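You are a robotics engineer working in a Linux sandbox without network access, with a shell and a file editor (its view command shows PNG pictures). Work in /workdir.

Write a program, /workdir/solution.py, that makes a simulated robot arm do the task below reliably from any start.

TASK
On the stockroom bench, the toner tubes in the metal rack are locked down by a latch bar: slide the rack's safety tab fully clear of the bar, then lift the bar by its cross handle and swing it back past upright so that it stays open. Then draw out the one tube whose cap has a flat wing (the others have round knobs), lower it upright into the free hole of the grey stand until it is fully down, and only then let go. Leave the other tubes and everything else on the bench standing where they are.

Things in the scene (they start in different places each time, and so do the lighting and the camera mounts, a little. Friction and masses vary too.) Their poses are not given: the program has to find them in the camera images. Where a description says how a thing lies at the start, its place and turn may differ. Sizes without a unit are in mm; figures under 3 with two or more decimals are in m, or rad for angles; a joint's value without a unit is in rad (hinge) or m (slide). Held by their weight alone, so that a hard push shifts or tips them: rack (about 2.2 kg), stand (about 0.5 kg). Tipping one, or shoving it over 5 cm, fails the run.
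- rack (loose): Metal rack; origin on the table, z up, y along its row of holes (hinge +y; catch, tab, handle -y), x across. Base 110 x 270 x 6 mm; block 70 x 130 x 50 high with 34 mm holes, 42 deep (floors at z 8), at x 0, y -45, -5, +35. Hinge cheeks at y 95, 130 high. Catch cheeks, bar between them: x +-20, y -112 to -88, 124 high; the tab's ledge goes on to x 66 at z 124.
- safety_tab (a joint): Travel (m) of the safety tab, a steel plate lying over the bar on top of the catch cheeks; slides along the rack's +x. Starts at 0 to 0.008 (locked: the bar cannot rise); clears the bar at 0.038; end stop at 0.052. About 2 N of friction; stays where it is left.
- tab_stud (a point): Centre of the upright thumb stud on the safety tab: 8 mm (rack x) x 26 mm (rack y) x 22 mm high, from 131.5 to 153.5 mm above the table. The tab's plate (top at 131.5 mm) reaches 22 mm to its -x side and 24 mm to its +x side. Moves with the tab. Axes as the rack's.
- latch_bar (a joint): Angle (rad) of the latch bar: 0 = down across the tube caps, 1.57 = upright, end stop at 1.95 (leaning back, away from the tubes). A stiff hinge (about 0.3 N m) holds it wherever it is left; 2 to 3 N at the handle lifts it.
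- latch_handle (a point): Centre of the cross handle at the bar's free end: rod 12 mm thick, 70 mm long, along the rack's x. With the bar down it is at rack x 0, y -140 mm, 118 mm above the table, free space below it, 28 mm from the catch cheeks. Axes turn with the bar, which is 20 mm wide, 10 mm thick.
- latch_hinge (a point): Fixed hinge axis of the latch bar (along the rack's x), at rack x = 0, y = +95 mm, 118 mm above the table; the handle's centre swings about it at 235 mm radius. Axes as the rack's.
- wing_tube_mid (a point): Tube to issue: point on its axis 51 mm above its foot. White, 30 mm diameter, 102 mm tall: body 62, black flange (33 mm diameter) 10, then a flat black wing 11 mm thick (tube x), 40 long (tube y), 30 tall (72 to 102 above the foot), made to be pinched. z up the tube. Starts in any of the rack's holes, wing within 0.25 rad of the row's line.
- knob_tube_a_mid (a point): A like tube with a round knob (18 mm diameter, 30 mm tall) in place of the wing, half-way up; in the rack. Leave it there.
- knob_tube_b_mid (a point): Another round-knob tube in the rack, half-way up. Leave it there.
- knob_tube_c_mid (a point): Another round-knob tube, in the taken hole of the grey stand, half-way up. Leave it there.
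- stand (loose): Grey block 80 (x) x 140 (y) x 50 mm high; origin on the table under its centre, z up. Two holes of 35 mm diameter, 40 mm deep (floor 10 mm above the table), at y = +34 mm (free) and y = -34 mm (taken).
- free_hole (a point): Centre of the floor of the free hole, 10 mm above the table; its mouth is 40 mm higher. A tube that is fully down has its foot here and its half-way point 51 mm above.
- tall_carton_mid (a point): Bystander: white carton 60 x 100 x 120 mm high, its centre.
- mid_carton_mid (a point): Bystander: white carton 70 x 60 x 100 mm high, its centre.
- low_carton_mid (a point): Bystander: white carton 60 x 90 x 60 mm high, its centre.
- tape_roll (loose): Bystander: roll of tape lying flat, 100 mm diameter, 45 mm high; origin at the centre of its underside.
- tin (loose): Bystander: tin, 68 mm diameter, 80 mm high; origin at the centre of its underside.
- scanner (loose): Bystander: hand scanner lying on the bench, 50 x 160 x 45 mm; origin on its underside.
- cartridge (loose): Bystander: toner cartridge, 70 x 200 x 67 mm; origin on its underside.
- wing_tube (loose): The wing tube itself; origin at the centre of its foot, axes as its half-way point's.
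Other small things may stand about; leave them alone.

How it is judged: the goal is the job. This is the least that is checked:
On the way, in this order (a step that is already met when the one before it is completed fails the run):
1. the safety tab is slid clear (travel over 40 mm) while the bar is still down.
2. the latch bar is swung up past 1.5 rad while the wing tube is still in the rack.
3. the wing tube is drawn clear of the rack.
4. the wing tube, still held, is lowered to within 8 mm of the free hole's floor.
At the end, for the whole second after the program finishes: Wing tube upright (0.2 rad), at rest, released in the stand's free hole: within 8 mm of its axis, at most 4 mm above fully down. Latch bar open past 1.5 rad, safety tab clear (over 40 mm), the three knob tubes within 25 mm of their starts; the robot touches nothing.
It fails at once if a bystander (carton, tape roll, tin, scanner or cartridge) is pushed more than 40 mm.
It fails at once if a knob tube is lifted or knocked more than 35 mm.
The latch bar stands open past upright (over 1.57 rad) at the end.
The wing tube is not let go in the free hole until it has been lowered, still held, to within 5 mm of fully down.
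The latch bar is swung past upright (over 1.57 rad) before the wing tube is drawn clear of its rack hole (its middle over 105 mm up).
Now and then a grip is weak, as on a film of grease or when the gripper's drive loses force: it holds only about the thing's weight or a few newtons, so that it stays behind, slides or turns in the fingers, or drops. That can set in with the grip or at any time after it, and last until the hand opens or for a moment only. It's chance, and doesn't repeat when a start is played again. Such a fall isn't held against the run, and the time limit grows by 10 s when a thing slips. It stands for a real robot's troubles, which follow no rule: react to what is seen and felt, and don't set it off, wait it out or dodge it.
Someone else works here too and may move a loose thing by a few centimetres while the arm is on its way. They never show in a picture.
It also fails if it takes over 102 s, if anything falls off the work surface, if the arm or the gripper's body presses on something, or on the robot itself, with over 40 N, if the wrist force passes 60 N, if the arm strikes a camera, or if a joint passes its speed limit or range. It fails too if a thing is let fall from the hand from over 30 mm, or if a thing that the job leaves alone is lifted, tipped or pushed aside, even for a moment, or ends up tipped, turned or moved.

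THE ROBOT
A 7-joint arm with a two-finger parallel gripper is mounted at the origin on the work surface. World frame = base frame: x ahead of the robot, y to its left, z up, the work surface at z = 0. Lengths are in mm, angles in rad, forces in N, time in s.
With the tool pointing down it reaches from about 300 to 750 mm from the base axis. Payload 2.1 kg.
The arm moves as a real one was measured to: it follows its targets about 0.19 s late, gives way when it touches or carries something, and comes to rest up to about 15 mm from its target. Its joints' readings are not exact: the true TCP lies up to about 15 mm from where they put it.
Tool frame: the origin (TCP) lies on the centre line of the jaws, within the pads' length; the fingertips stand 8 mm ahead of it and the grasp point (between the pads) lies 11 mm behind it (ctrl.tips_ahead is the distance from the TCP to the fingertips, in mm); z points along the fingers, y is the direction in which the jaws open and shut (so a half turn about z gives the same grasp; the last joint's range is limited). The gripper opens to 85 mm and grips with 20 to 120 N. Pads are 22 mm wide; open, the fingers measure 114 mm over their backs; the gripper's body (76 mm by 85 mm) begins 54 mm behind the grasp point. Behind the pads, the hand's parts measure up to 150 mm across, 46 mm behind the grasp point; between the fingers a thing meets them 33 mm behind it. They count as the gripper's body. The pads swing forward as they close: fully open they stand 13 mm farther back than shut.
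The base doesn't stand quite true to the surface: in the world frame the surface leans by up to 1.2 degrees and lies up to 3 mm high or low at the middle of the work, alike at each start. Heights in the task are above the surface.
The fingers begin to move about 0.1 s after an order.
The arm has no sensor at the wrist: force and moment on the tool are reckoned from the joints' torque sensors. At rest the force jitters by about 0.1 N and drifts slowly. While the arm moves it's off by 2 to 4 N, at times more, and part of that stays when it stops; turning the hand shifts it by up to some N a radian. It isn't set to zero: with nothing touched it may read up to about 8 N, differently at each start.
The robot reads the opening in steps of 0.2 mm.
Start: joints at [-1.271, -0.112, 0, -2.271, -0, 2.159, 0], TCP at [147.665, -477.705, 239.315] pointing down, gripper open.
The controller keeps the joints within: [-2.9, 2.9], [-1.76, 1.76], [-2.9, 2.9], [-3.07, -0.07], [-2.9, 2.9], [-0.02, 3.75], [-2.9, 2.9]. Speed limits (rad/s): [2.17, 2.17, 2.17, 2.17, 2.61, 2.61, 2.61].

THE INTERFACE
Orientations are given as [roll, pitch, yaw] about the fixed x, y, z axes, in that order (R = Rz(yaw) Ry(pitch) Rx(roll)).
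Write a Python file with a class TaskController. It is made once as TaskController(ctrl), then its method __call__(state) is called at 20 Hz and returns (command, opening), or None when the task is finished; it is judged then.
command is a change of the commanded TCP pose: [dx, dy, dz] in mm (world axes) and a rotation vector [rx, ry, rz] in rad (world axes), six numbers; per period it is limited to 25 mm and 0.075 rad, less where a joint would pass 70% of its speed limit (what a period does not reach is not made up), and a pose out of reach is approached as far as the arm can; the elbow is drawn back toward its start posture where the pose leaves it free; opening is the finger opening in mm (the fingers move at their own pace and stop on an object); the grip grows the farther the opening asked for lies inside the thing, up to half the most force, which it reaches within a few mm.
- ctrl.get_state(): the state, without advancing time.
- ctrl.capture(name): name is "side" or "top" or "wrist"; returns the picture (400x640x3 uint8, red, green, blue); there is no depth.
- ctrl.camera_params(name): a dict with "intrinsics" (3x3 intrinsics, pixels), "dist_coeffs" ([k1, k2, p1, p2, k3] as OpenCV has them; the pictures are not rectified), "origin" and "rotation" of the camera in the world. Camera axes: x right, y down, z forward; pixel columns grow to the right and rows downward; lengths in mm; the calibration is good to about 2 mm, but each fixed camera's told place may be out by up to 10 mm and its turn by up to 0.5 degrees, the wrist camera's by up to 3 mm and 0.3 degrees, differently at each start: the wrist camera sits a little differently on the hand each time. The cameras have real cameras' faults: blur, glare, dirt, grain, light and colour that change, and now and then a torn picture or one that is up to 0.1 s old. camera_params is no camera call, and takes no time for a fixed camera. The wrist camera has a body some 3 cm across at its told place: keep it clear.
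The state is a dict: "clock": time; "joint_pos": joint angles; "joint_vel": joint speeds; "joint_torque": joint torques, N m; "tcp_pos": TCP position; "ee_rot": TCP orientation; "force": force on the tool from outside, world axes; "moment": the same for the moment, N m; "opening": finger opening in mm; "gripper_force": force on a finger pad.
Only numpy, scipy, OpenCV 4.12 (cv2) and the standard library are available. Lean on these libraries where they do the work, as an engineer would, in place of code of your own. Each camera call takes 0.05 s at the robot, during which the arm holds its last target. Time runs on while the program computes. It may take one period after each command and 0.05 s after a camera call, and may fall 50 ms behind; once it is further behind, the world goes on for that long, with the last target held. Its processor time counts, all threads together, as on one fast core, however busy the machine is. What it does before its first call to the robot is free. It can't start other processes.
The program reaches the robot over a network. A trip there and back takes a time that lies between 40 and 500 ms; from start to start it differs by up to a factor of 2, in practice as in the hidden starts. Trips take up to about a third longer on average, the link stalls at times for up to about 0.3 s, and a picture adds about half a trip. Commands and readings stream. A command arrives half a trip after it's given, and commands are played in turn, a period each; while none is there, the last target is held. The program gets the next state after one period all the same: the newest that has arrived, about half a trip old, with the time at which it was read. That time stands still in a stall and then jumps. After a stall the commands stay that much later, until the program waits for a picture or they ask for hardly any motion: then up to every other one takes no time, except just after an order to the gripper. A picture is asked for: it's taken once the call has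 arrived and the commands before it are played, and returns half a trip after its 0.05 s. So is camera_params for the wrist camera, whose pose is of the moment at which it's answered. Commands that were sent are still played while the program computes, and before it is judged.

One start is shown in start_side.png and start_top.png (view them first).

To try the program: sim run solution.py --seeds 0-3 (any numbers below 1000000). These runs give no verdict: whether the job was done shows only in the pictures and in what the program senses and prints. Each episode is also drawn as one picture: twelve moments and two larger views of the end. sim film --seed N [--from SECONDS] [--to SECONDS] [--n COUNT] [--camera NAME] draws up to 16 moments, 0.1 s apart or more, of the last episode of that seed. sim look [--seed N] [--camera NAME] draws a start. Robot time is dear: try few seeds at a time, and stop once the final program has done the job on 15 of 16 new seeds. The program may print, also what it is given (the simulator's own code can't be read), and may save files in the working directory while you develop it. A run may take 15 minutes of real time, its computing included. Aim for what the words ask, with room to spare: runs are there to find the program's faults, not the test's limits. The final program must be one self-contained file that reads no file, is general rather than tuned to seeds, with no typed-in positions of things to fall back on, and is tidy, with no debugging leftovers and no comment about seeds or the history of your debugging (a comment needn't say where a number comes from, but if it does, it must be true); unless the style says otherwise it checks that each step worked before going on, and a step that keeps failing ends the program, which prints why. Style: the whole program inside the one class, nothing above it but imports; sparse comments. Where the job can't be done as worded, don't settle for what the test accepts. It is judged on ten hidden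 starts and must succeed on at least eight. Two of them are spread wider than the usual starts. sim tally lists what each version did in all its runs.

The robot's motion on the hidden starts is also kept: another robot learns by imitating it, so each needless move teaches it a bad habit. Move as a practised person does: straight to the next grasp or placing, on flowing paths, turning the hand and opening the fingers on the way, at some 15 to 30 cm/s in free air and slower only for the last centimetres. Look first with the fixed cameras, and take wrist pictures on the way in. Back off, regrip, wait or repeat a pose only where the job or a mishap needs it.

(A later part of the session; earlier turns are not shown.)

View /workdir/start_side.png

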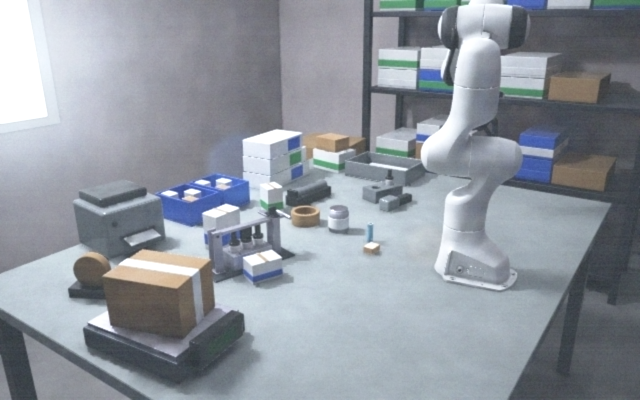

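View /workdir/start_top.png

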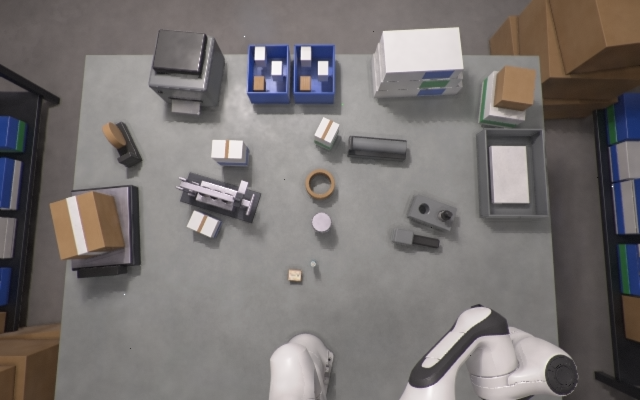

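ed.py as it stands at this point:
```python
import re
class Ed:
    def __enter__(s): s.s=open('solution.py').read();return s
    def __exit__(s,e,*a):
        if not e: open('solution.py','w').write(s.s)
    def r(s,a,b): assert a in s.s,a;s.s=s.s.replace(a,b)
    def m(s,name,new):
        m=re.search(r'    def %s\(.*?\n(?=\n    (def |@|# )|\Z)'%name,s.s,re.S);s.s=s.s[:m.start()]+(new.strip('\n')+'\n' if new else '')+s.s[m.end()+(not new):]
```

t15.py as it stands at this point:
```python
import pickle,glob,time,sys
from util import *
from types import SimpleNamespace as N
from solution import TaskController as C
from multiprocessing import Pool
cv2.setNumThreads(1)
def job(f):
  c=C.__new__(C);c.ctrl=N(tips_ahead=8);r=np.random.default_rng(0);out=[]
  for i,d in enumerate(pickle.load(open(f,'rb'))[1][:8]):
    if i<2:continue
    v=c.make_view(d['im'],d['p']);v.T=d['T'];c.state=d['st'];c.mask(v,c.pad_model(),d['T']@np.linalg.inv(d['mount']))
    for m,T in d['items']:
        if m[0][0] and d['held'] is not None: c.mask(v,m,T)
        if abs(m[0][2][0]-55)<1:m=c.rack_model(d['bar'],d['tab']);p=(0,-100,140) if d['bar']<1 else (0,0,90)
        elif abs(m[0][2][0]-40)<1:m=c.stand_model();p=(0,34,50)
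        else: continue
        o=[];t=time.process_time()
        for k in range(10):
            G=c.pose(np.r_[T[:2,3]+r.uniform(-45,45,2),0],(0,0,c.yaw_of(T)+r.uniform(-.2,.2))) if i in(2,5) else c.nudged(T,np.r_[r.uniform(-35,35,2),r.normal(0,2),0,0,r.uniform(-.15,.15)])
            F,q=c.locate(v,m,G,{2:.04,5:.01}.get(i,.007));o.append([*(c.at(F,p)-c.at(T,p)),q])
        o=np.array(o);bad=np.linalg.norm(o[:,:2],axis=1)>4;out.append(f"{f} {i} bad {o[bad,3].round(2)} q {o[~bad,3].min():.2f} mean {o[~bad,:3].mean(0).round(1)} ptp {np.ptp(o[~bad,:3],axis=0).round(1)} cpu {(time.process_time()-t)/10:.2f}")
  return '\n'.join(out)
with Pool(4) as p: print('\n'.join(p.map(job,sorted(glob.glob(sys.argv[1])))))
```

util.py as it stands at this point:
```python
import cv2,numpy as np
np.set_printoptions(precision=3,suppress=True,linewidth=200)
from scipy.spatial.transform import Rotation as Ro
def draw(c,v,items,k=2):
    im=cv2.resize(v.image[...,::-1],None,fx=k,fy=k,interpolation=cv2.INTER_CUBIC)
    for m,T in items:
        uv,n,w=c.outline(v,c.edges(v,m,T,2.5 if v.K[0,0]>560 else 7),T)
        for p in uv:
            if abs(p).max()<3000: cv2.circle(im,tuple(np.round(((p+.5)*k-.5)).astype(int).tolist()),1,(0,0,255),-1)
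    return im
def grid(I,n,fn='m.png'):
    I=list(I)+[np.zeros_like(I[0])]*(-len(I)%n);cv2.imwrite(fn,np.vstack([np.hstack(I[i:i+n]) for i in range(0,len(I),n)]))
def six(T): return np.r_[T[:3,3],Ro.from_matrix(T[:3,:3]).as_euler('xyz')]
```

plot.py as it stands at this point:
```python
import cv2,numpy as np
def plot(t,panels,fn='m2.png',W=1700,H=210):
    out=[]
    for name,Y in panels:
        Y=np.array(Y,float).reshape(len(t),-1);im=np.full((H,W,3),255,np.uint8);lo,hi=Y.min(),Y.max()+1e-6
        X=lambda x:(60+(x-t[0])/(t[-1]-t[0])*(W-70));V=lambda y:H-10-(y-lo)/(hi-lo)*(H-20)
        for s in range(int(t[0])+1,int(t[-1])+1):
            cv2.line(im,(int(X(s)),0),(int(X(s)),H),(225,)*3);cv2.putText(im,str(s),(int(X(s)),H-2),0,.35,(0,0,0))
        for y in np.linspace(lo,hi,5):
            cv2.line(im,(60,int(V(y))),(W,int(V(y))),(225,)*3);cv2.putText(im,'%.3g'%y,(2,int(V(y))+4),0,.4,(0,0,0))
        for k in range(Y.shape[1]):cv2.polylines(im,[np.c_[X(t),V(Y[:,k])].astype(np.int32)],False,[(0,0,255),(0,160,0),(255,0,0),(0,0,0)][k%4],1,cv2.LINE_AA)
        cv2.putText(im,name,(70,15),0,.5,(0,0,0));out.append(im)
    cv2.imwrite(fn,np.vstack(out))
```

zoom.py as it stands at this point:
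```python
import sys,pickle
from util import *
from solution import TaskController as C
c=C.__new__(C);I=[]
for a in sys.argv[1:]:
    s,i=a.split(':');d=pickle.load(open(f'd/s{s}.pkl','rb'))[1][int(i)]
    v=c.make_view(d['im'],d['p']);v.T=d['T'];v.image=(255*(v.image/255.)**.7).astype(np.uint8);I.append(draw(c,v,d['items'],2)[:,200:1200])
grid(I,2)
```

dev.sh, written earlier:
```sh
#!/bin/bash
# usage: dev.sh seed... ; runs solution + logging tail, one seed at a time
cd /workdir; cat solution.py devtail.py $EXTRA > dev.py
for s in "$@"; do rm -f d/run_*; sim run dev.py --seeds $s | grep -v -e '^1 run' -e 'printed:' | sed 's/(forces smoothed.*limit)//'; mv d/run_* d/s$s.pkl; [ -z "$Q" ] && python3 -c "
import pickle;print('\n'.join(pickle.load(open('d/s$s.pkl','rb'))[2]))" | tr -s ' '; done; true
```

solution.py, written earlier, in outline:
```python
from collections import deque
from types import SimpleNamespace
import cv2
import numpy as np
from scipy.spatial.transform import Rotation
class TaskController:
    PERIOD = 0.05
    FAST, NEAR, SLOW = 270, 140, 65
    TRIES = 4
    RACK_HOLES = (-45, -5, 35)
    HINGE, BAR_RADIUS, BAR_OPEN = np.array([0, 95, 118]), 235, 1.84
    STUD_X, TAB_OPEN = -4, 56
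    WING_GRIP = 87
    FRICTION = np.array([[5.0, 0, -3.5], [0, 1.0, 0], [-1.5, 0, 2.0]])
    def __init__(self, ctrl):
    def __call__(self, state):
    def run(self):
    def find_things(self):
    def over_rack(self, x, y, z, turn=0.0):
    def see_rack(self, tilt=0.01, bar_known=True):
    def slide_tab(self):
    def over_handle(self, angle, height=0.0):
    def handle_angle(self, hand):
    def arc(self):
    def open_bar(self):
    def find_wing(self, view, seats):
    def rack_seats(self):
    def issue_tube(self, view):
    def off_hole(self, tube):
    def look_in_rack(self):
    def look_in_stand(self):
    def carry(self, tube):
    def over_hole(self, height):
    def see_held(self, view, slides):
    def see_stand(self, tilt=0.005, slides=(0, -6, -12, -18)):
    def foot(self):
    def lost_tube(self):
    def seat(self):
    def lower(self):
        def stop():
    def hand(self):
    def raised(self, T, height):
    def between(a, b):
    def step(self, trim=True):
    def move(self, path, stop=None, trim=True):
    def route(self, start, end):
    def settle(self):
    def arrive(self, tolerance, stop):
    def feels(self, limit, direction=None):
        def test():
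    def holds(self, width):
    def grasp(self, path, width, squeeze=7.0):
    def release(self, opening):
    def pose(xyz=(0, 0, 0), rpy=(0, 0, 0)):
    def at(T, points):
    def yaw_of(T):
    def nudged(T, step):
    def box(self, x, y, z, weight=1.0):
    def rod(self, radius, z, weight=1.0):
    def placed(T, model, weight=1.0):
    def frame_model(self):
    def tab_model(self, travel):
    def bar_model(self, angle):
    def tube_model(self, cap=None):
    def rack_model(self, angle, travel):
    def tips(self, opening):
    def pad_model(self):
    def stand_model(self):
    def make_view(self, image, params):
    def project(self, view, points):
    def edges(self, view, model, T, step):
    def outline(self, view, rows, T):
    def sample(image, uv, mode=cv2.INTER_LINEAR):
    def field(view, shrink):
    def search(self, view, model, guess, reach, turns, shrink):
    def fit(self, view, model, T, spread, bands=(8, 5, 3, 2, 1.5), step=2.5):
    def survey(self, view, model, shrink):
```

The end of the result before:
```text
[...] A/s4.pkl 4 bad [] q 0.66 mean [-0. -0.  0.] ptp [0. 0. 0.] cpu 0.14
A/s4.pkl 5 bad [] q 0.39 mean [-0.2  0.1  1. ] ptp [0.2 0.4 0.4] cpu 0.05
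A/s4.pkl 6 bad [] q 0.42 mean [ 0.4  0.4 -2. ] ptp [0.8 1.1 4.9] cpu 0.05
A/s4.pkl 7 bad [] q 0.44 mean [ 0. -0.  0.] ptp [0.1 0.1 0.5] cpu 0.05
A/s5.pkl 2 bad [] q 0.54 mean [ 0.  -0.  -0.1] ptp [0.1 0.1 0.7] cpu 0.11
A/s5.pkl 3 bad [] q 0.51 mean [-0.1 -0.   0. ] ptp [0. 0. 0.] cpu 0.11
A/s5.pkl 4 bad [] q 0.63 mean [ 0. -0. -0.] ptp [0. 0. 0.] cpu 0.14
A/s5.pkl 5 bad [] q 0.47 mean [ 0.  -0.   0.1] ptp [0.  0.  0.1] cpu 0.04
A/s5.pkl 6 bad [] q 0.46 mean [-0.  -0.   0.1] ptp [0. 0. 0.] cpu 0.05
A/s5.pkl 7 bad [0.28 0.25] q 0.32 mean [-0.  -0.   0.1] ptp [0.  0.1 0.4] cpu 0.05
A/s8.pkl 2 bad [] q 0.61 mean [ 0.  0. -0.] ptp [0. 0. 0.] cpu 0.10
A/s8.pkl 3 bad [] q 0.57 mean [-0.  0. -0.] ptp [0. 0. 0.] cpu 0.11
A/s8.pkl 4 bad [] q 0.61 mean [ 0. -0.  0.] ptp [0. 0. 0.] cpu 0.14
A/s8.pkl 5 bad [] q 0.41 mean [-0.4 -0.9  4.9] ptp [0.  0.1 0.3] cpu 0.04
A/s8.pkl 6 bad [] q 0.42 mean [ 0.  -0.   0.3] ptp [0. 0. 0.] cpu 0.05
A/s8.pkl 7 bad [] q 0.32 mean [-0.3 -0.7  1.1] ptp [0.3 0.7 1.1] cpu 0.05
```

```bash
cd /workdir; python3 - <<'E'
from ed import Ed
with Ed() as e:
    e.r("(w.sum() + 5))","(0.75 * w.sum() + 0.25 * rows[:, 6].sum()))")
    e.r("best = max(fits, key=lambda f: f[1])[0]","best = max(fits, key=lambda f: f[1] - 0.0005 * np.linalg.norm(f[0][:2, 3] - guess[:2, 3]))[0]")
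    e.r("found[:3]]]","found[:4]]]")
    e.r("score > 0.33:","score > 0.28:")
    e.r('''            view = yield from self.see_stand()
            tube = self.find_wing(view, [''','''            yield from self.settle()
            tube = self.find_wing(self.wrist_view(), [''')
    e.r('''                self.stand = T
                return view''','''                self.stand = T
                return''')
E
OMP_NUM_THREADS=1 python3 t15.py 'A/s[03].pkl'; ./dev.sh 4 1 6 7
```

```text
A/s0.pkl 2 bad [] q 0.41 mean [ 0.   0.  -0.1] ptp [0. 0. 0.] cpu 0.12
A/s0.pkl 3 bad [] q 0.34 mean [ 0.1 -0.  -0.1] ptp [0.1 0.  0.2] cpu 0.13
A/s0.pkl 4 bad [] q 0.42 mean [-0.  0. -0.] ptp [0. 0. 0.] cpu 0.17
A/s0.pkl 5 bad [] q 0.42 mean [-0.   0.  -0.2] ptp [0. 0. 0.] cpu 0.05
A/s0.pkl 6 bad [0.3  0.3  0.28 0.3 ] q 0.25 mean [-0.1  0.1 -0.4] ptp [0.2 0.4 1.1] cpu 0.06
A/s0.pkl 7 bad [0.26] q 0.31 mean [-0.   0.1 -0.1] ptp [0. 0. 0.] cpu 0.05
A/s3.pkl 2 bad [] q 0.45 mean [-0.   0.   0.2] ptp [0.1 0.2 0.3] cpu 0.13
A/s3.pkl 3 bad [] q 0.42 mean [-0. -0.  0.] ptp [0. 0. 0.] cpu 0.13
A/s3.pkl 4 bad [] q 0.47 mean [-0.   0.1 -0.1] ptp [0. 0. 0.] cpu 0.18
A/s3.pkl 5 bad [] q 0.41 mean [-0.   0.  -0.4] ptp [0.  0.  0.2] cpu 0.05
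A/s3.pkl 6 bad [] q 0.34 mean [-0. -0. -0.] ptp [0.  0.  0.1] cpu 0.06
A/s3.pkl 7 bad [] q 0.29 mean [-0.  -0.1  0.2] ptp [0.  0.  0.1] cpu 0.06
seed 4: ran (30.02 s, 1.38 s of it while the program computed)
  peaks : {'wrist_N': 8.32, 'joint_speed': 0.4}
    Done: the latch is open and the wing tube stands in the free hole.
seed 4 drawn, picture: /workdir/pics/film_13_4.png
0.91 fit [-0.441 -0.086 -2.34 ] 0.42
4.61 locate [566.981 154.537 4.561 -0.008 -0.037 -0.29 ] d [18.687 -4.371 4.561] q 0.50 cpu 0.13
4.61 scan [4. 0.486]
6.33 grasp 8 True 6.4 63N [ 0.595 -0.535 -0.762 0.014 -0.006 0.006]
7.62 release 6.4 [ 45.374 -99.743 144.466 -0.002 -0.012 1.563]
9.27 locate [567.284 155.087 4.43 -0.006 -0.037 -0.288] d [ 0.303 0.55 -0.13 ] q 0.47 cpu 0.14
9.27 scan [50. 0.544]
11.23 grasp 70 True 69.5 18N [-0.42 1.429 -0.905 0.006 0.009 -0.008]
14.38 release 69.5 [ 4.495 161.458 333.704 -0.01 -0.023 1.584]
16.55 locate [568.85 156.29 7.232 -0.008 -0.04 -0.282] d [1.566 1.203 2.801] q 0.48 cpu 0.16
16.55 wing [-0.623 78.868 -0.16 ] [-0.269 0.277 -0.202 0.264 0.187 0.456]
18.71 grasp 11 True 9.8 62N [0.007 0.232 0.685 0.004 0.01 0.013]
22.05 held [ 3.283 0.314 -87. 0.015 0.001 -1.57 ] [0.319 0.288 0.248 0.213] cpu 0.05
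22.05 locate [ 494.506 -251.028 4.831 0.003 0.002 -0.255] d [17.985 -9.482 4.831] q 0.38 cpu 0.05
23.60 held [ 3.509 0.414 -87. 0.018 0.002 -1.57 ] [0.412 0.358 0.314 0.277] cpu 0.05
23.60 locate [ 493.973 -249.147 2.947 0.003 0.002 -0.261] d [-0.534 1.881 -1.885] q 0.36 cpu 0.06
26.24 move stopped [-0.384 -0.725 5.237] 9.8 [ 0.18 34.294 15.254]
26.78 held [ 10.898 0.146 -85.266 0.218 -0. -1.571] [0.18 0.182 0.207 0.182 0.17 0.108 0.067] cpu 0.08
26.78 locate [ 493.763 -247.237 3.042 0.003 0.001 -0.255] d [-0.21 1.91 0.096] q 0.28 cpu 0.07
26.78 seat True [ 2.961 39.78 16.889 0.196 0.009 -0.19 ]
26.78 release 9.8 [ 45.607 -378.692 93.503 0.052 0.019 1.409]
28.66 wing [-0.722 -0.342 0.04 ] [0.272 0.57 ]
seed 1: ran (28.0 s, 1.23 s of it while the program computed)
  peaks : {'wrist_N': 6.23, 'joint_speed': 0.29}
    Done: the latch is open and the wing tube stands in the free hole.
seed 1 drawn, picture: /workdir/pics/film_14_1.png
0.80 fit [ 1.442 -2.049 0.413] 0.36
4.27 locate [503.943 112.291 0.516 -0.018 -0.029 0.317] d [ 18.033 -19.385 0.516] q 0.45 cpu 0.13
4.27 scan [2. 0.411]
5.98 grasp 8 True 6.6 61N [ 0.244 -0.961 -0.615 0.007 -0.011 -0.011]
7.28 release 6.6 [ 45.888 -99.899 144.672 -0.01 -0.011 1.574]
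8.79 locate [503.287 114.925 0.167 -0.013 -0.028 0.326] d [-0.656 2.634 -0.349] q 0.37 cpu 0.12
8.79 scan [51. 0.468]
10.58 grasp 70 True 69.6 18N [-1.024 -1.029 -1.431 0.014 0.007 -0.007]
13.62 release 69.5 [ 4.058 150.499 335.433 -0.01 0.02 1.587]
15.65 locate [505.861 116.101 1.531 -0.018 -0.033 0.336] d [2.574 1.176 1.364] q 0.45 cpu 0.17
15.65 wing [ 0.299 80.855 -0. ] [-0.154 0.273 -0.09 0.285 0.245 0.464]
17.78 grasp 11 True 10.0 62N [ 0.421 -0.908 -0.254 0.011 -0.011 0.006]
20.82 held [ 2.335 0.395 -87. -0.019 0. -1.571] [0.353 0.283 0.233 0.177] cpu 0.05
20.82 locate [ 575.299 -245.091 6.901 0.002 -0.004 -0.228] d [ 17.143 -24.55 6.901] q 0.42 cpu 0.06
22.41 held [ 2.247 0.458 -87. -0.02 0. -1.571] [0.4 0.327 0.27 0.231] cpu 0.05
22.41 locate [ 574.392 -245.632 9.144 0.002 -0.004 -0.236] d [-0.907 -0.54 2.243] q 0.38 cpu 0.07
24.86 move stopped [-2.174 -0.766 6.111] 10.0 [-0.76 36.014 4.497]
25.01 seat True [-0.471 35.96 4.494 0.015 0.01 0.561]
25.01 release 10.0 [ -31.486 -340.547 94.106 0.039 -0.052 1.558]
26.65 wing [-1.036 -2.961 -0. ] [0.214 0.532]
seed 6: ran (31.48 s, 1.43 s of it while the program computed)
  peaks : {'wrist_N': 7.33, 'joint_speed': 0.38}
    Done: the latch is open and the wing tube stands in the free hole.
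seed 6 drawn, picture: /workdir/pics/film_15_6.png
0.75 fit [0.303 0.962 1.871] 0.37
4.65 locate [501.784 260.707 3.481 -0.009 -0.038 -0.087] d [18.832 2.239 3.481] q 0.44 cpu 0.12
4.65 scan [-3. 0.435]
6.32 grasp 8 True 6.4 63N [ 0.555 -0.599 -0.586 0.014 -0.006 0.006]
7.67 release 6.4 [ 45.632 -99.662 144.374 -0.003 -0.011 1.563]
9.10 locate [501.383 261.042 2.785 -0.006 -0.036 -0.083] d [-0.401 0.335 -0.697] q 0.45 cpu 0.12
9.10 scan [49. 0.523]
10.99 grasp 70 True 69.5 19N [-0.396 0.671 -1.385 0.007 0.009 -0.008]
14.14 release 69.5 [ 4.458 160.428 333.226 -0.01 -0.024 1.583]
16.36 locate [503.431 263.189 5.054 -0.011 -0.039 -0.077] d [2.048 2.147 2.269] q 0.42 cpu 0.17
16.36 wing [-0. 80. -0.04] [-0.205 0.301 -0.154 0.283 0.212 0.469]
18.69 grasp 11 True 9.8 60N [ 0.707 -0.143 0.574 0.009 0.007 0.011]
22.96 held [ 1.676 0.225 -87. 0.015 0.001 -1.57 ] [0.289 0.265 0.233 0.196] cpu 0.05
22.96 locate [ 504.689 -347.329 -1.081 -0.001 -0.001 0.281] d [ 7.864 -6.147 -1.081] q 0.38 cpu 0.05
24.40 held [ 1.976 0.4 -87. 0.019 0.001 -1.57 ] [0.365 0.319 0.295 0.258] cpu 0.05
24.40 locate [ 505.849 -343.744 0.859 -0.002 -0.001 0.285] d [1.16 3.585 1.94 ] q 0.34 cpu 0.06
27.89 move stopped [-3.482 0.475 15.298] 9.8 [-0.452 34.597 16.922]
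28.45 held [ 20.016 0.2 -91.146 0.221 -0. -1.571] [0.184 0.206 0.188 0.185 0.124 0.113 0.062] cpu 0.09
28.45 locate [ 505.857 -342.681 2.279 -0.003 -0.002 0.287] d [0.008 1.062 1.42 ] q 0.34 cpu 0.10
28.45 seat True [ 7.029 49.397 11.381 0.215 0.006 -0.396]
28.45 release 9.8 [ 41.679 -575.568 91.686 0.043 -0.002 1.54 ]
30.15 wing [-1.552 -0.182 0.04 ] [0.261 0.53 ]
seed 7: ran (33.38 s, 1.62 s of it while the program computed)
  peaks : {'wrist_N': 9.32, 'joint_speed': 0.45}
    Done: the latch is open and the wing tube stands in the free hole.
seed 7 drawn, picture: /workdir/pics/film_16_7.png
0.80 fit [ 0.06 -0.978 0.796] 0.41
4.49 locate [485.471 303.968 3.782 -0.004 -0.037 -0.188] d [13.445 -0.056 3.782] q 0.44 cpu 0.12
4.49 scan [1. 0.413]
6.16 grasp 8 True 6.4 63N [ 0.516 -0.44 -0.284 0.015 -0.003 0.005]
7.46 release 6.4 [ 45.398 -99.865 144.79 -0.001 -0.012 1.563]
8.94 locate [485.661 305.799 4.215 -0.001 -0.036 -0.18 ] d [0.19 1.83 0.434] q 0.41 cpu 0.12
8.94 scan [50. 0.435]
10.83 grasp 70 True 69.5 18N [-0.317 1.177 -1.005 0.006 0.008 -0.01 ]
14.19 release 69.5 [ 4.174 161.808 332.693 -0.004 -0.025 1.584]
16.77 locate [487.546 307.884 5.502 -0.007 -0.04 -0.17 ] d [1.885 2.085 1.287] q 0.43 cpu 0.19
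16.77 wing [-0. 0. 0.16] [ 0.265 0.505 -0.111 0.282 -0.097 0.294]
18.98 grasp 11 True 9.6 61N [-0.449 1.305 1.199 0. 0.016 -0.006]
22.72 held [ 3.278 0.364 -87. 0.025 0.001 -1.57 ] [0.366 0.309 0.259 0.229] cpu 0.05
22.72 locate [ 648.1 -227.411 5.862 -0. -0.004 0.096] d [ 4.575 -7.841 5.862] q 0.43 cpu 0.05
24.20 held [ -0.085 0.409 -92.884 -0.055 -0.001 -1.571] [0.346 0.351 0.316 0.264] cpu 0.05
24.20 locate [ 647.749 -224.932 5.598 -0.001 -0.006 0.099] d [-0.352 2.479 -0.264] q 0.35 cpu 0.06
26.28 move stopped [-0.417 -2.063 10.607] 9.6 [-0.784 33.4 42.648]
26.93 held [ 4.018 0.421 -92.884 0.004 -0.001 -1.571] [0.417] cpu 0.02
26.93 locate [ 647.781 -223.415 8.12 -0.004 -0.008 0.105] d [0.033 1.516 2.521] q 0.34 cpu 0.06
27.99 held [ 1.39 0.319 -79.698 0.037 0.002 -1.57 ] [0.384] cpu 0.02
27.99 locate [ 648.488 -222.861 5.806 -0.006 -0.008 0.087] d [ 0.707 0.554 -2.313] q 0.42 cpu 0.06
29.78 move stopped [-6.942 1.367 28.382] 9.6 [ 0.341 34.78 22.496]
30.27 held [ 10.848 -0.073 -85.27 0.126 0. -1.571] [0.221 0.23 0.228 0.183 0.134 0.103 0.063] cpu 0.09
30.27 locate [ 648.432 -221.121 6.409 -0.008 -0.01 0.092] d [-0.056 1.741 0.602] q 0.35 cpu 0.08
30.27 seat True [ 2.384 41.943 16.588 0.104 0.005 -0.094]
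30.27 release 9.6 [ 244.195 -461.949 89.914 0.032 0.014 1.74 ]
32.04 wing [-0.008 0.794 -0. ] [0.294 0.574]
```

```bash
cd /workdir; mkdir -p B; cp d/s{4,1,6,7}.pkl B/; cat > foot.py <<'E'
import sys,pickle
from util import *
from plot import plot
from solution import TaskController as C
c=C.__new__(C);inv=np.linalg.inv;I=[]
for s in sys.argv[1:]:
    L=[l for l in pickle.load(open(f'd/s{s}.pkl','rb'))[0] if l[6] is not None]
    F=lambda l,H:(inv(l[5])@H@l[6])[:3,3]-(0,34,0)
    P=np.array([F(l,c.pose(l[0]['tcp_pos'],l[0]['ee_rot'])@np.diag([1.,-1,-1,1])) for l in L]);S=np.array([F(l,l[2]) for l in L]);k=(np.hypot(*P[:,:2].T)<40)&(P[:,2]<140);t=np.array([l[0]['clock'] for l in L])[k]
    plot(t,[(s+' xy, sent xy',np.c_[P[k,:2],S[k,:2]].clip(-8,8)),('z',np.c_[P[k,2],0*t+50,S[k,2]].clip(0,100))],'x.png',W=600,H=190);I.append(cv2.imread('x.png'))
grid(I,3,'m2.png')
E
python3 foot.py 4 1 6 7; python3 zoom.py 7:5 7:6 6:5 6:6
```

View /workdir/m.png

View /workdir/m2.png

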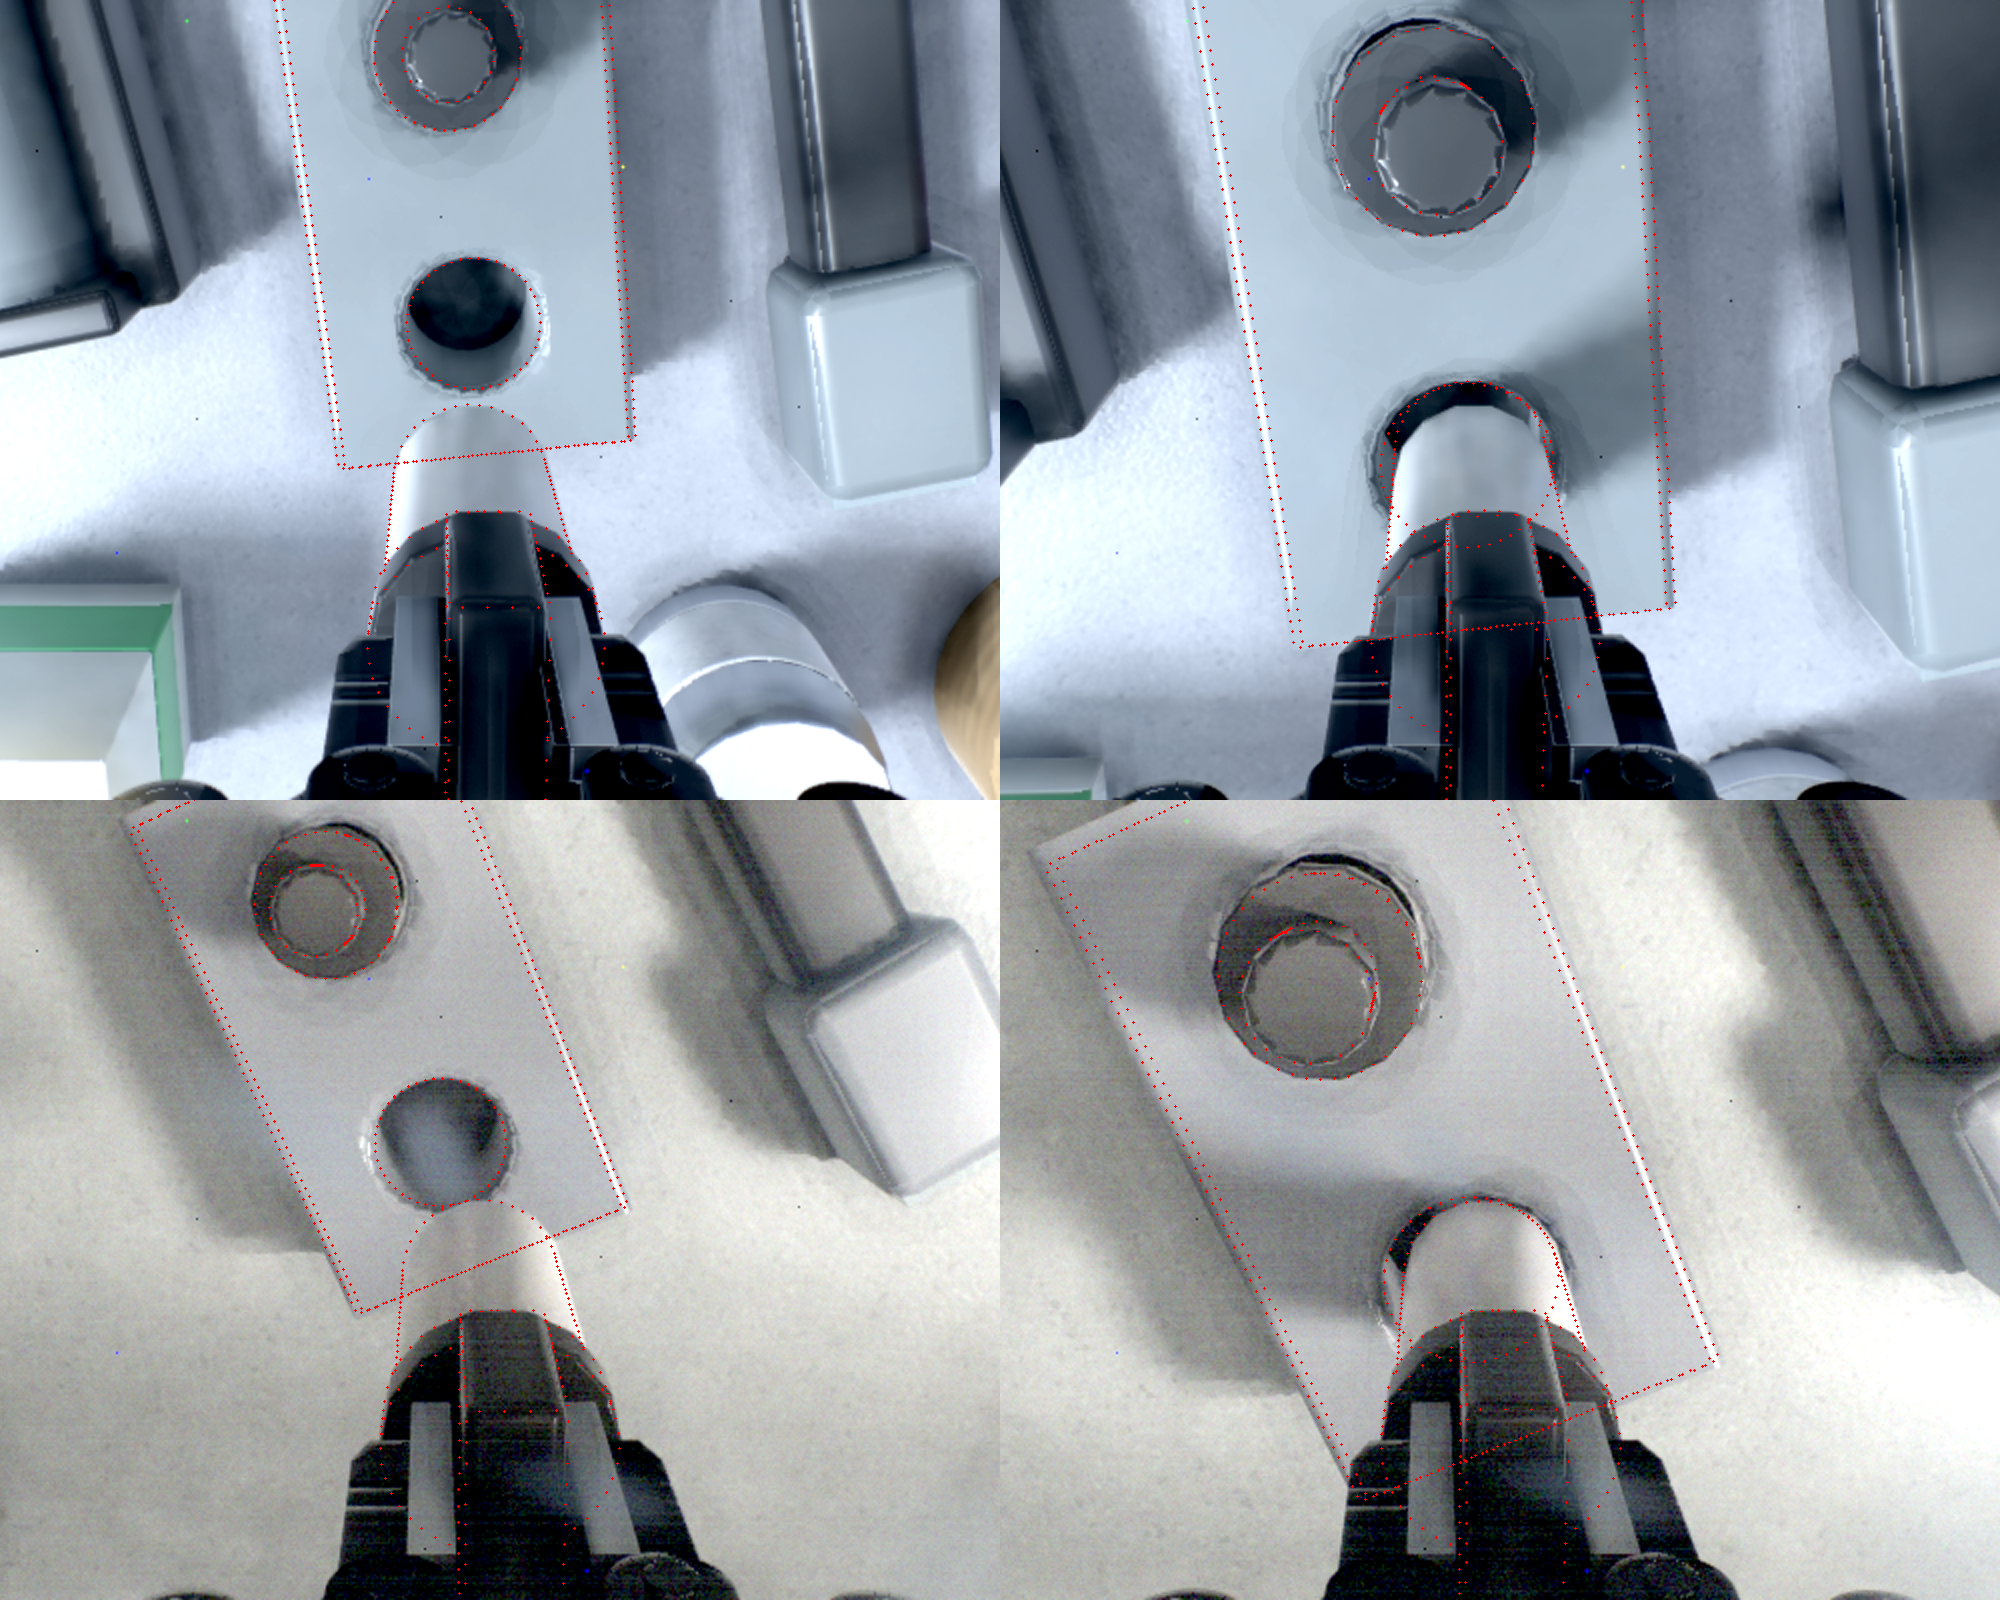

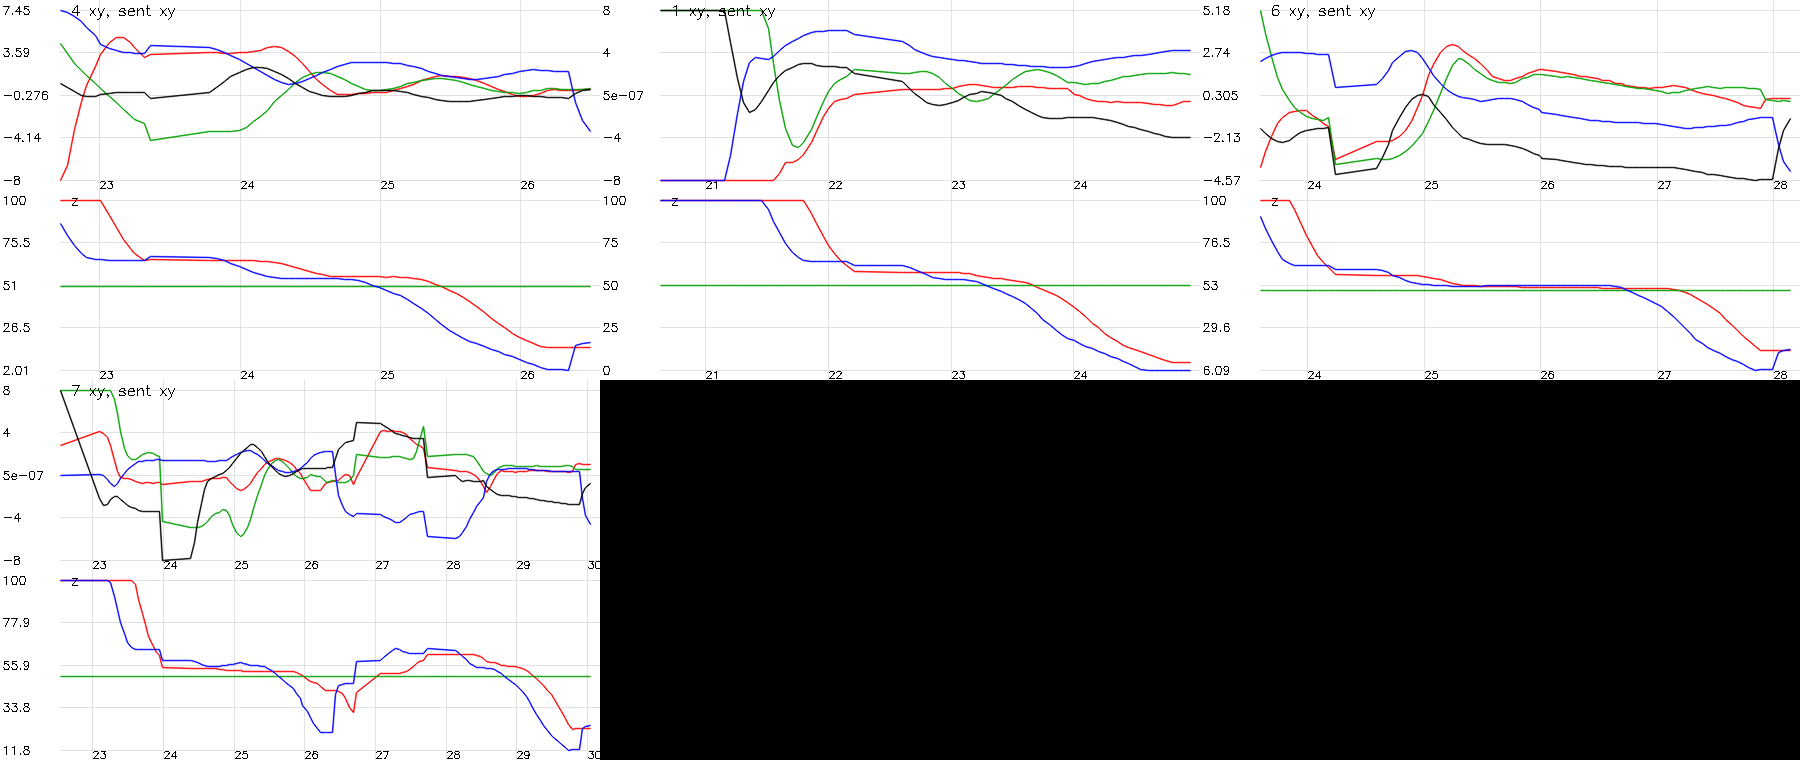

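```bash
cd /workdir; python3 - <<'E'
from ed import Ed
with Ed() as e:
    e.m('see_held','''
    def see_held(self, view, slides):
        """Update where the tube sits in the fingers; it can slide or swing only between the pads."""
        body, *cap = self.tube_model("wing")
        model = self.placed(np.eye(4), [body], 3 if self.foot()[1] > 42 else 0) + cap
        local = SimpleNamespace(**{**vars(view), "T": self.mount})
        spread = (4, 0.5, 0.01, 0.003, 0.05, 0.003)
        T, score = self.fit(local, model, self.held, spread, (4, 2, 1.5), 1.5)
        fits = [(1.15 * score, T)]
        for slide in slides:
            level = self.pose((0, 0, self.held[2, 3] + slide), (0, 0, -np.pi / 2))
            swings = (-0.5, -0.35, -0.2, -0.1, -0.05, 0, 0.05, 0.1, 0.2, 0.35, 0.5)
            found = [self.search(local, model, self.pose(rpy=(0, swing, 0)) @ level, (12, 0), [0], 4)[0] for swing in swings]
            T, score = self.fit(local, model, max(found, key=lambda f: f[0])[1], spread, (6, 3, 1.5), 1.5)
            fits.append((score - 0.002 * abs(slide), T))
        self.qs = [f[0] for f in fits]
        score, T = max(fits, key=lambda f: f[0])
        if score > 0.17:
            self.held = T
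        self.mask(view, model, view.hand @ self.held)
''')
    e.m('see_stand','''
    def on_bench(self, T):
        """A pose set down on the bench, whose height and lean the rack has shown."""
        slope = self.rack[:2, 2] / 2
        height = self.rack[2, 3] - slope @ (T[:2, 3] - self.rack[:2, 3])
        return self.pose((*T[:2, 3], height), (-slope[1], slope[0], 0)) @ self.pose(rpy=(0, 0, self.yaw_of(T)))

    def see_stand(self, reach, slides=(0, -6, -12, -18)):
        for _ in range(self.TRIES):
            yield from self.settle()
            view = self.wrist_view()
            if self.holds(11):
                self.see_held(view, slides)
            T, score = self.locate(view, self.stand_model(), self.stand, reach, (10, 10, 0.15, 0.002, 0.002, 0.1))
            if score > 0.2:
                self.stand = T
                return
            reach = 80
        raise RuntimeError("the wrist camera cannot make out the stand")
''')
    e.m('locate','''
    def locate(self, view, model, guess, reach, spread):
        """Pose of a thing in a wrist picture, and its score; moves beyond `reach` need strong evidence."""
        found = self.search(view, model, guess, 75, np.arange(-0.3, 0.31, 0.05), 9)
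        fits = [self.fit(view, model, T, spread, (14, 8, 4, 2), 5) for T in [guess] + [T for _, T in found[:4]]]
        best, _ = max(fits, key=lambda f: f[1] - 0.08 * min(np.linalg.norm(f[0][:2, 3] - guess[:2, 3]) / reach, 1) ** 2)
        return self.fit(view, model, best, spread, (4, 2, 1.5))
''')
    e.r("self.rack, tilt)","self.rack, 80, (10, 10, 10, tilt, tilt, 0.1))")
    e.r('''    def issue_tube(self, view):
''','''    def issue_tube(self, view):
        self.stand = self.on_bench(self.stand)
''')
    e.m('seat','''
    def seat(self):
        """Lower the held tube until it bears on the hole's floor; False if the grip fails."""
        if self.foot()[1] > 100:
            yield from self.see_stand(80)
            yield from self.move([(self.over_hole(125), self.NEAR), (self.over_hole(71), self.NEAR)], self.lost_tube)
        for _ in range(2 * self.TRIES):
            if self.foot()[1] > 25 and not self.lost_tube():
                yield from self.see_stand(15)
            if self.lost_tube():
                return False
            yield from self.lower()
            if 15 < self.foot()[1] < 42 and not self.lost_tube():
                self.see_held(self.wrist_view(), range(-18, 31, 6))
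            height = self.foot()[1]
            if height < 15 or self.lost_tube():
                return not self.lost_tube()
            if height > 42:  # it stands on the rim, which tells how far it sticks out of the fingers
                self.held = self.raised(self.held, 49 - height)
            yield from self.move([(self.over_hole(64), self.SLOW)], self.lost_tube, trim=False)
        raise RuntimeError("the wing tube will not go down the free hole")
''')
    e.r("self.foot()[0] < 1.2","self.foot()[0] < 1.5");e.r("WING_GRIP = 87","WING_GRIP = 85")
E
./dev.sh 7 9 10 11 13 17 | grep -v -e drawn -e 'release' -e 'fit '
```

```text
seed 7: ran (29.58 s, 1.25 s of it while the program computed)
  peaks : {'wrist_N': 6.51, 'joint_speed': 0.45}
    Done: the latch is open and the wing tube stands in the free hole.
4.52 locate [485.439 303.927 3.886 -0.004 -0.037 -0.188] d [13.413 -0.098 3.886] q 0.44 cpu 0.18
4.52 scan [1. 0.408]
6.18 grasp 8 True 6.4 63N [ 0.494 -0.434 -0.301 0.015 -0.003 0.005]
8.97 locate [485.449 305.49 4.197 -0.003 -0.034 -0.18 ] d [0.01 1.563 0.31 ] q 0.41 cpu 0.19
8.97 scan [51. 0.447]
10.82 grasp 70 True 69.5 17N [-0.192 0.899 -1.037 0.006 0.007 -0.011]
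16.62 locate [487.541 307.749 5.593 -0.007 -0.039 -0.169] d [2.092 2.259 1.397] q 0.43 cpu 0.30
16.62 wing [ 0.141 -0.827 0.16 ] [ 0.253 0.505 -0.111 0.274 -0.103 0.292]
18.82 grasp 11 True 9.8 62N [-0.361 1.454 1.184 0. 0.016 -0.005]
22.52 held [ 4.206 0.35 -85. 0.027 0.001 -1.57 ] [0.369 0.376 0.331 0.276 0.255] cpu 0.09
22.52 locate [ 649.71 -228.628 12.082 -0.009 -0.018 0.094] d [ 6.185 -9.058 0.005] q 0.40 cpu 0.06
23.97 held [ 4.162 0.482 -85. 0.026 0.002 -1.57 ] [0.464 0.323 0.332 0.316 0.287] cpu 0.11
23.97 locate [ 649.495 -227.204 12.052 -0.009 -0.018 0.097] d [-0.214 1.424 -0.03 ] q 0.34 cpu 0.09
26.38 move stopped [-1.997 2.365 14.898] 9.8 [-0.023 34.26 9.319]
26.53 seat True [ 0.132 34.288 9.364 0.01 0.01 -0.097]
28.24 wing [ 0.024 -2.361 -0. ] [0.205 0.453]
seed 9: ran (28.43 s, 1.23 s of it while the program computed)
  peaks : {'wrist_N': 7.46, 'joint_speed': 0.34}
    Done: the latch is open and the wing tube stands in the free hole.
4.49 locate [642.026 64.742 3.344 -0.029 -0.031 0.211] d [ -1.592 -12.373 3.344] q 0.36 cpu 0.17
4.49 scan [0. 0.364]
6.14 grasp 8 True 6.4 63N [-0.121 0.644 1.298 0.01 0.012 -0.007]
9.10 locate [643.119 66.404 4.388 -0.029 -0.022 0.199] d [1.093 1.662 1.043] q 0.37 cpu 0.19
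9.10 scan [51. 0.435]
10.96 grasp 70 True 69.5 18N [ 0.48 -0.823 0.593 0.014 0.012 -0.004]
16.07 locate [644.783 68.083 6.576 -0.018 -0.027 0.211] d [1.663 1.678 2.188] q 0.40 cpu 0.28
16.07 wing [0.174 0.812 0.24 ] [ 0.171 0.411 -0.044 0.234 -0.135 0.257]
18.36 grasp 11 True 10.0 62N [-0.473 -0.902 -0.737 0.016 0.012 -0.006]
21.28 held [ 4.358 0.252 -85. -0.001 0. -1.571] [0.252 0.321 0.273 0.236 0.185] cpu 0.08
21.28 locate [ 485.044 -245.006 5.989 -0.004 -0.016 -0.173] d [ -1.943 -16.328 0.026] q 0.38 cpu 0.08
22.77 held [ 4.302 0.326 -85. -0.002 0.001 -1.571] [0.424 0.367 0.262 0.242 0.163] cpu 0.08
22.77 locate [ 484.798 -242.189 6.02 -0.004 -0.016 -0.16 ] d [-0.246 2.817 0.032] q 0.33 cpu 0.10
25.27 move stopped [-1.961 1.508 15.281] 10.0 [-0.043 34.524 9.437]
25.42 seat True [ 0.123 34.551 9.462 -0.003 0.021 0.504]
27.08 wing [ 0.739 -0.264 0.08 ] [0.195 0.477]
seed 10: ran (30.88 s, 1.14 s of it while the program computed)
  peaks : {'wrist_N': 7.64, 'joint_speed': 0.48}
    Done: the latch is open and the wing tube stands in the free hole.
4.72 locate [588.633 222.027 4.448 -0.009 -0.039 -0.243] d [13.16 -4.97 4.448] q 0.42 cpu 0.17
4.72 scan [-1. 0.435]
6.62 grasp 8 True 6.4 63N [ 0.1 0.046 -0.751 0.013 -0.003 0.007]
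9.88 locate [588.89 222.062 6.042 -0.009 -0.037 -0.238] d [0.257 0.035 1.594] q 0.42 cpu 0.18
9.88 scan [51. 0.492]
11.81 grasp 70 True 69.5 18N [-0.381 1.486 -0.242 0.003 0.016 -0.004]
17.41 locate [590.945 223.454 6.191 -0.008 -0.041 -0.232] d [2.055 1.391 0.149] q 0.43 cpu 0.25
17.41 wing [0. 0. 0.2] [ 0.265 0.495 -0.119 0.227 -0.121 0.284]
19.62 grasp 11 True 9.8 63N [-0.771 1.389 1.615 0.002 0.018 -0.004]
23.32 held [ 4.431 0.144 -85. 0.019 0.001 -1.57 ] [0.376 0.325 0.321 0.282 0.253] cpu 0.09
23.32 locate [ 567.745 -382.066 10.575 -0.003 -0.021 -0.287] d [ 9.107 -14.122 0.01 ] q 0.37 cpu 0.07
24.88 held [ 4.281 0.405 -85. 0.018 0.002 -1.57 ] [0.443 0.379 0.353 0.311 0.306] cpu 0.09
24.88 locate [ 566.727 -382.162 10.583 -0.004 -0.021 -0.288] d [-1.018 -0.096 0.008] q 0.33 cpu 0.10
27.39 move stopped [-1.589 0.99 8.651] 9.8 [-0.197 34.338 10.228]
27.56 seat True [-0.12 34.359 10.26 0.013 0.008 0.262]
29.53 wing [ 0.051 -1.588 0.04 ] [0.214 0.524]
seed 11: ran (27.01 s, 1.21 s of it while the program computed)
  peaks : {'wrist_N': 9.6, 'joint_speed': 0.34}
    Done: the latch is open and the wing tube stands in the free hole.
3.72 locate [477.5 89.198 3.793 -0.01 -0.028 -0.33 ] d [20.754 -5.747 3.793] q 0.48 cpu 0.18
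3.72 scan [1. 0.474]
5.37 grasp 8 True 6.4 63N [ 0.602 -0.778 -0.51 0.012 -0.006 0.006]
8.12 locate [479.035 90.183 4.31 -0.008 -0.028 -0.319] d [1.536 0.986 0.517] q 0.44 cpu 0.18
8.12 scan [49. 0.511]
9.96 grasp 70 True 69.5 17N [ 1.239 -0.269 -1.132 0.01 -0.004 -0.014]
15.16 locate [482.279 92.502 6.609 -0.012 -0.031 -0.314] d [3.244 2.318 2.299] q 0.44 cpu 0.27
15.16 wing [-0.29 38.077 -0.16 ] [-0.237 0.287 0.203 0.442 -0.07 0.25 ]
17.19 grasp 11 True 9.8 62N [ 1.251 -0.305 0.604 0.015 -0.001 0.008]
19.88 held [ 1.671 0.544 -85. 0.015 0.001 -1.57 ] [0.393 0.343 0.323 0.304 0.277] cpu 0.08
19.88 locate [ 434.145 -212.381 8.83 -0.011 -0.012 0.04 ] d [ 17.377 -10.203 -0.001] q 0.36 cpu 0.08
21.33 held [ 1.746 0.718 -85. 0.016 0.002 -1.57 ] [0.474 0.402 0.374 0.319 0.282] cpu 0.10
21.33 locate [ 433.716 -210.051 8.785 -0.011 -0.013 0.047] d [-0.429 2.33 -0.045] q 0.36 cpu 0.09
23.88 move stopped [-0.958 0.081 5.781] 9.8 [ 0.835 33.612 9.518]
24.02 seat True [ 0.875 33.631 9.429 -0.017 0.008 -0.524]
25.67 wing [ 1.09 -2.123 -0. ] [0.254 0.499]
seed 13: ran (31.06 s, 1.23 s of it while the program computed)
  peaks : {'wrist_N': 7.82, 'joint_speed': 0.37}
    Done: the latch is open and the wing tube stands in the free hole.
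4.32 locate [627.048 140.303 5.163 0. -0.033 -0.168] d [ 3.861 -11.706 5.163] q 0.40 cpu 0.19
4.32 scan [5. 0.427]
5.97 grasp 8 True 6.4 63N [-0.814 -0.122 -0.465 0.009 0.005 -0.002]
8.96 locate [627.2 142.657 3.583 0. -0.032 -0.148] d [ 0.152 2.355 -1.581] q 0.36 cpu 0.17
8.96 scan [51. 0.475]
10.74 grasp 70 True 69.5 19N [ 0.313 0.243 -0.312 0.007 0.016 -0.004]
16.31 locate [628.952 141.104 6.02 -0.014 -0.032 -0.147] d [ 1.752 -1.554 2.438] q 0.41 cpu 0.28
16.31 wing [ 0.132 79.109 -0.2 ] [-0.151 0.253 -0.175 0.248 0.165 0.418]
18.41 grasp 11 True 10.0 62N [-0.795 0.24 0.237 0.007 0.009 0.014]
22.56 held [ 5.102 0.635 -85. 0.015 0. -1.571] [0.133 0.342 0.282 0.237 0.204] cpu 0.11
22.56 locate [ 497.943 -415.266 9.123 -0.013 -0.012 0.252] d [ -3.688 -18.758 -0.013] q 0.46 cpu 0.08
24.38 held [ 5.097 0.963 -85. 0.015 0.001 -1.571] [0.412 0.328 0.278 0.228 0.197] cpu 0.09
24.38 locate [ 498.865 -413.384 9.106 -0.013 -0.012 0.254] d [ 0.921 1.882 -0.017] q 0.42 cpu 0.11
27.63 move stopped [-4.107 4.609 19.404] 10.0 [ 0.57 35.067 7.952]
27.78 seat True [ 0.725 34.954 8.012 0.012 0.012 -0.6 ]
29.72 wing [0.471 1.006 0.04 ] [0.228 0.528]
seed 17: ran (36.12 s, 1.51 s of it while the program computed)
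  peaks : {'wrist_N': 9.9, 'joint_speed': 0.29}
    Done: the latch is open and the wing tube stands in the free hole.
4.17 locate [587.616 40.704 4.378 -0.021 -0.02 -0.093] d [ 21.156 -17.276 4.378] q 0.49 cpu 0.16
4.17 scan [4. 0.353]
5.92 grasp 8 True 6.4 64N [ 0.523 -0.789 -1.327 0.009 -0.008 0. ]
9.38 locate [590.491 41.908 3.785 -0.019 -0.021 -0.078] d [ 2.875 1.204 -0.593] q 0.44 cpu 0.20
9.38 scan [50. 0.429]
11.33 grasp 70 True 69.5 18N [-0.113 -0.375 -0.065 0.011 0.015 -0.003]
16.67 locate [594.278 43.699 5.84 -0.015 -0.028 -0.104] d [3.787 1.791 2.055] q 0.45 cpu 0.28
19.78 grasp 70 True 69.5 18N [ 0.007 -2.503 -1.374 0.01 0.006 0.007]
22.88 locate [593.474 46.539 5.733 -0.007 -0.03 -0.082] d [-0.804 2.841 -0.107] q 0.44 cpu 0.28
22.88 wing [-0.074 80.907 0.08 ] [-0.154 0.273 -0.154 0.253 0.219 0.438]
25.14 grasp 11 True 10.0 63N [ 0.211 -1.164 0.868 0.008 0.018 -0.005]
28.62 held [ 4.013 0.626 -85. 0.012 0.001 -1.571] [0.429 0.376 0.332 0.27 0.25 ] cpu 0.09
28.62 locate [ 368.893 -350.553 3.893 0.002 -0.015 -0.404] d [ 17.446 -23.445 0.011] q 0.39 cpu 0.08
30.34 held [ 3.992 0.783 -85. 0.012 0.003 -1.57 ] [0.471 0.401 0.376 0.319 0.291] cpu 0.10
30.34 locate [ 368.873 -347.811 3.92 0.002 -0.015 -0.407] d [-0.019 2.742 0.027] q 0.39 cpu 0.12
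32.85 move stopped [-0.596 0.843 5.048] 10.0 [ 0.128 33.612 11.759]
32.99 seat True [ 0.16 33.594 11.724 -0.005 0.019 0.403]
34.76 wing [-1.56 0.777 0.12 ] [0.211 0.514]
```

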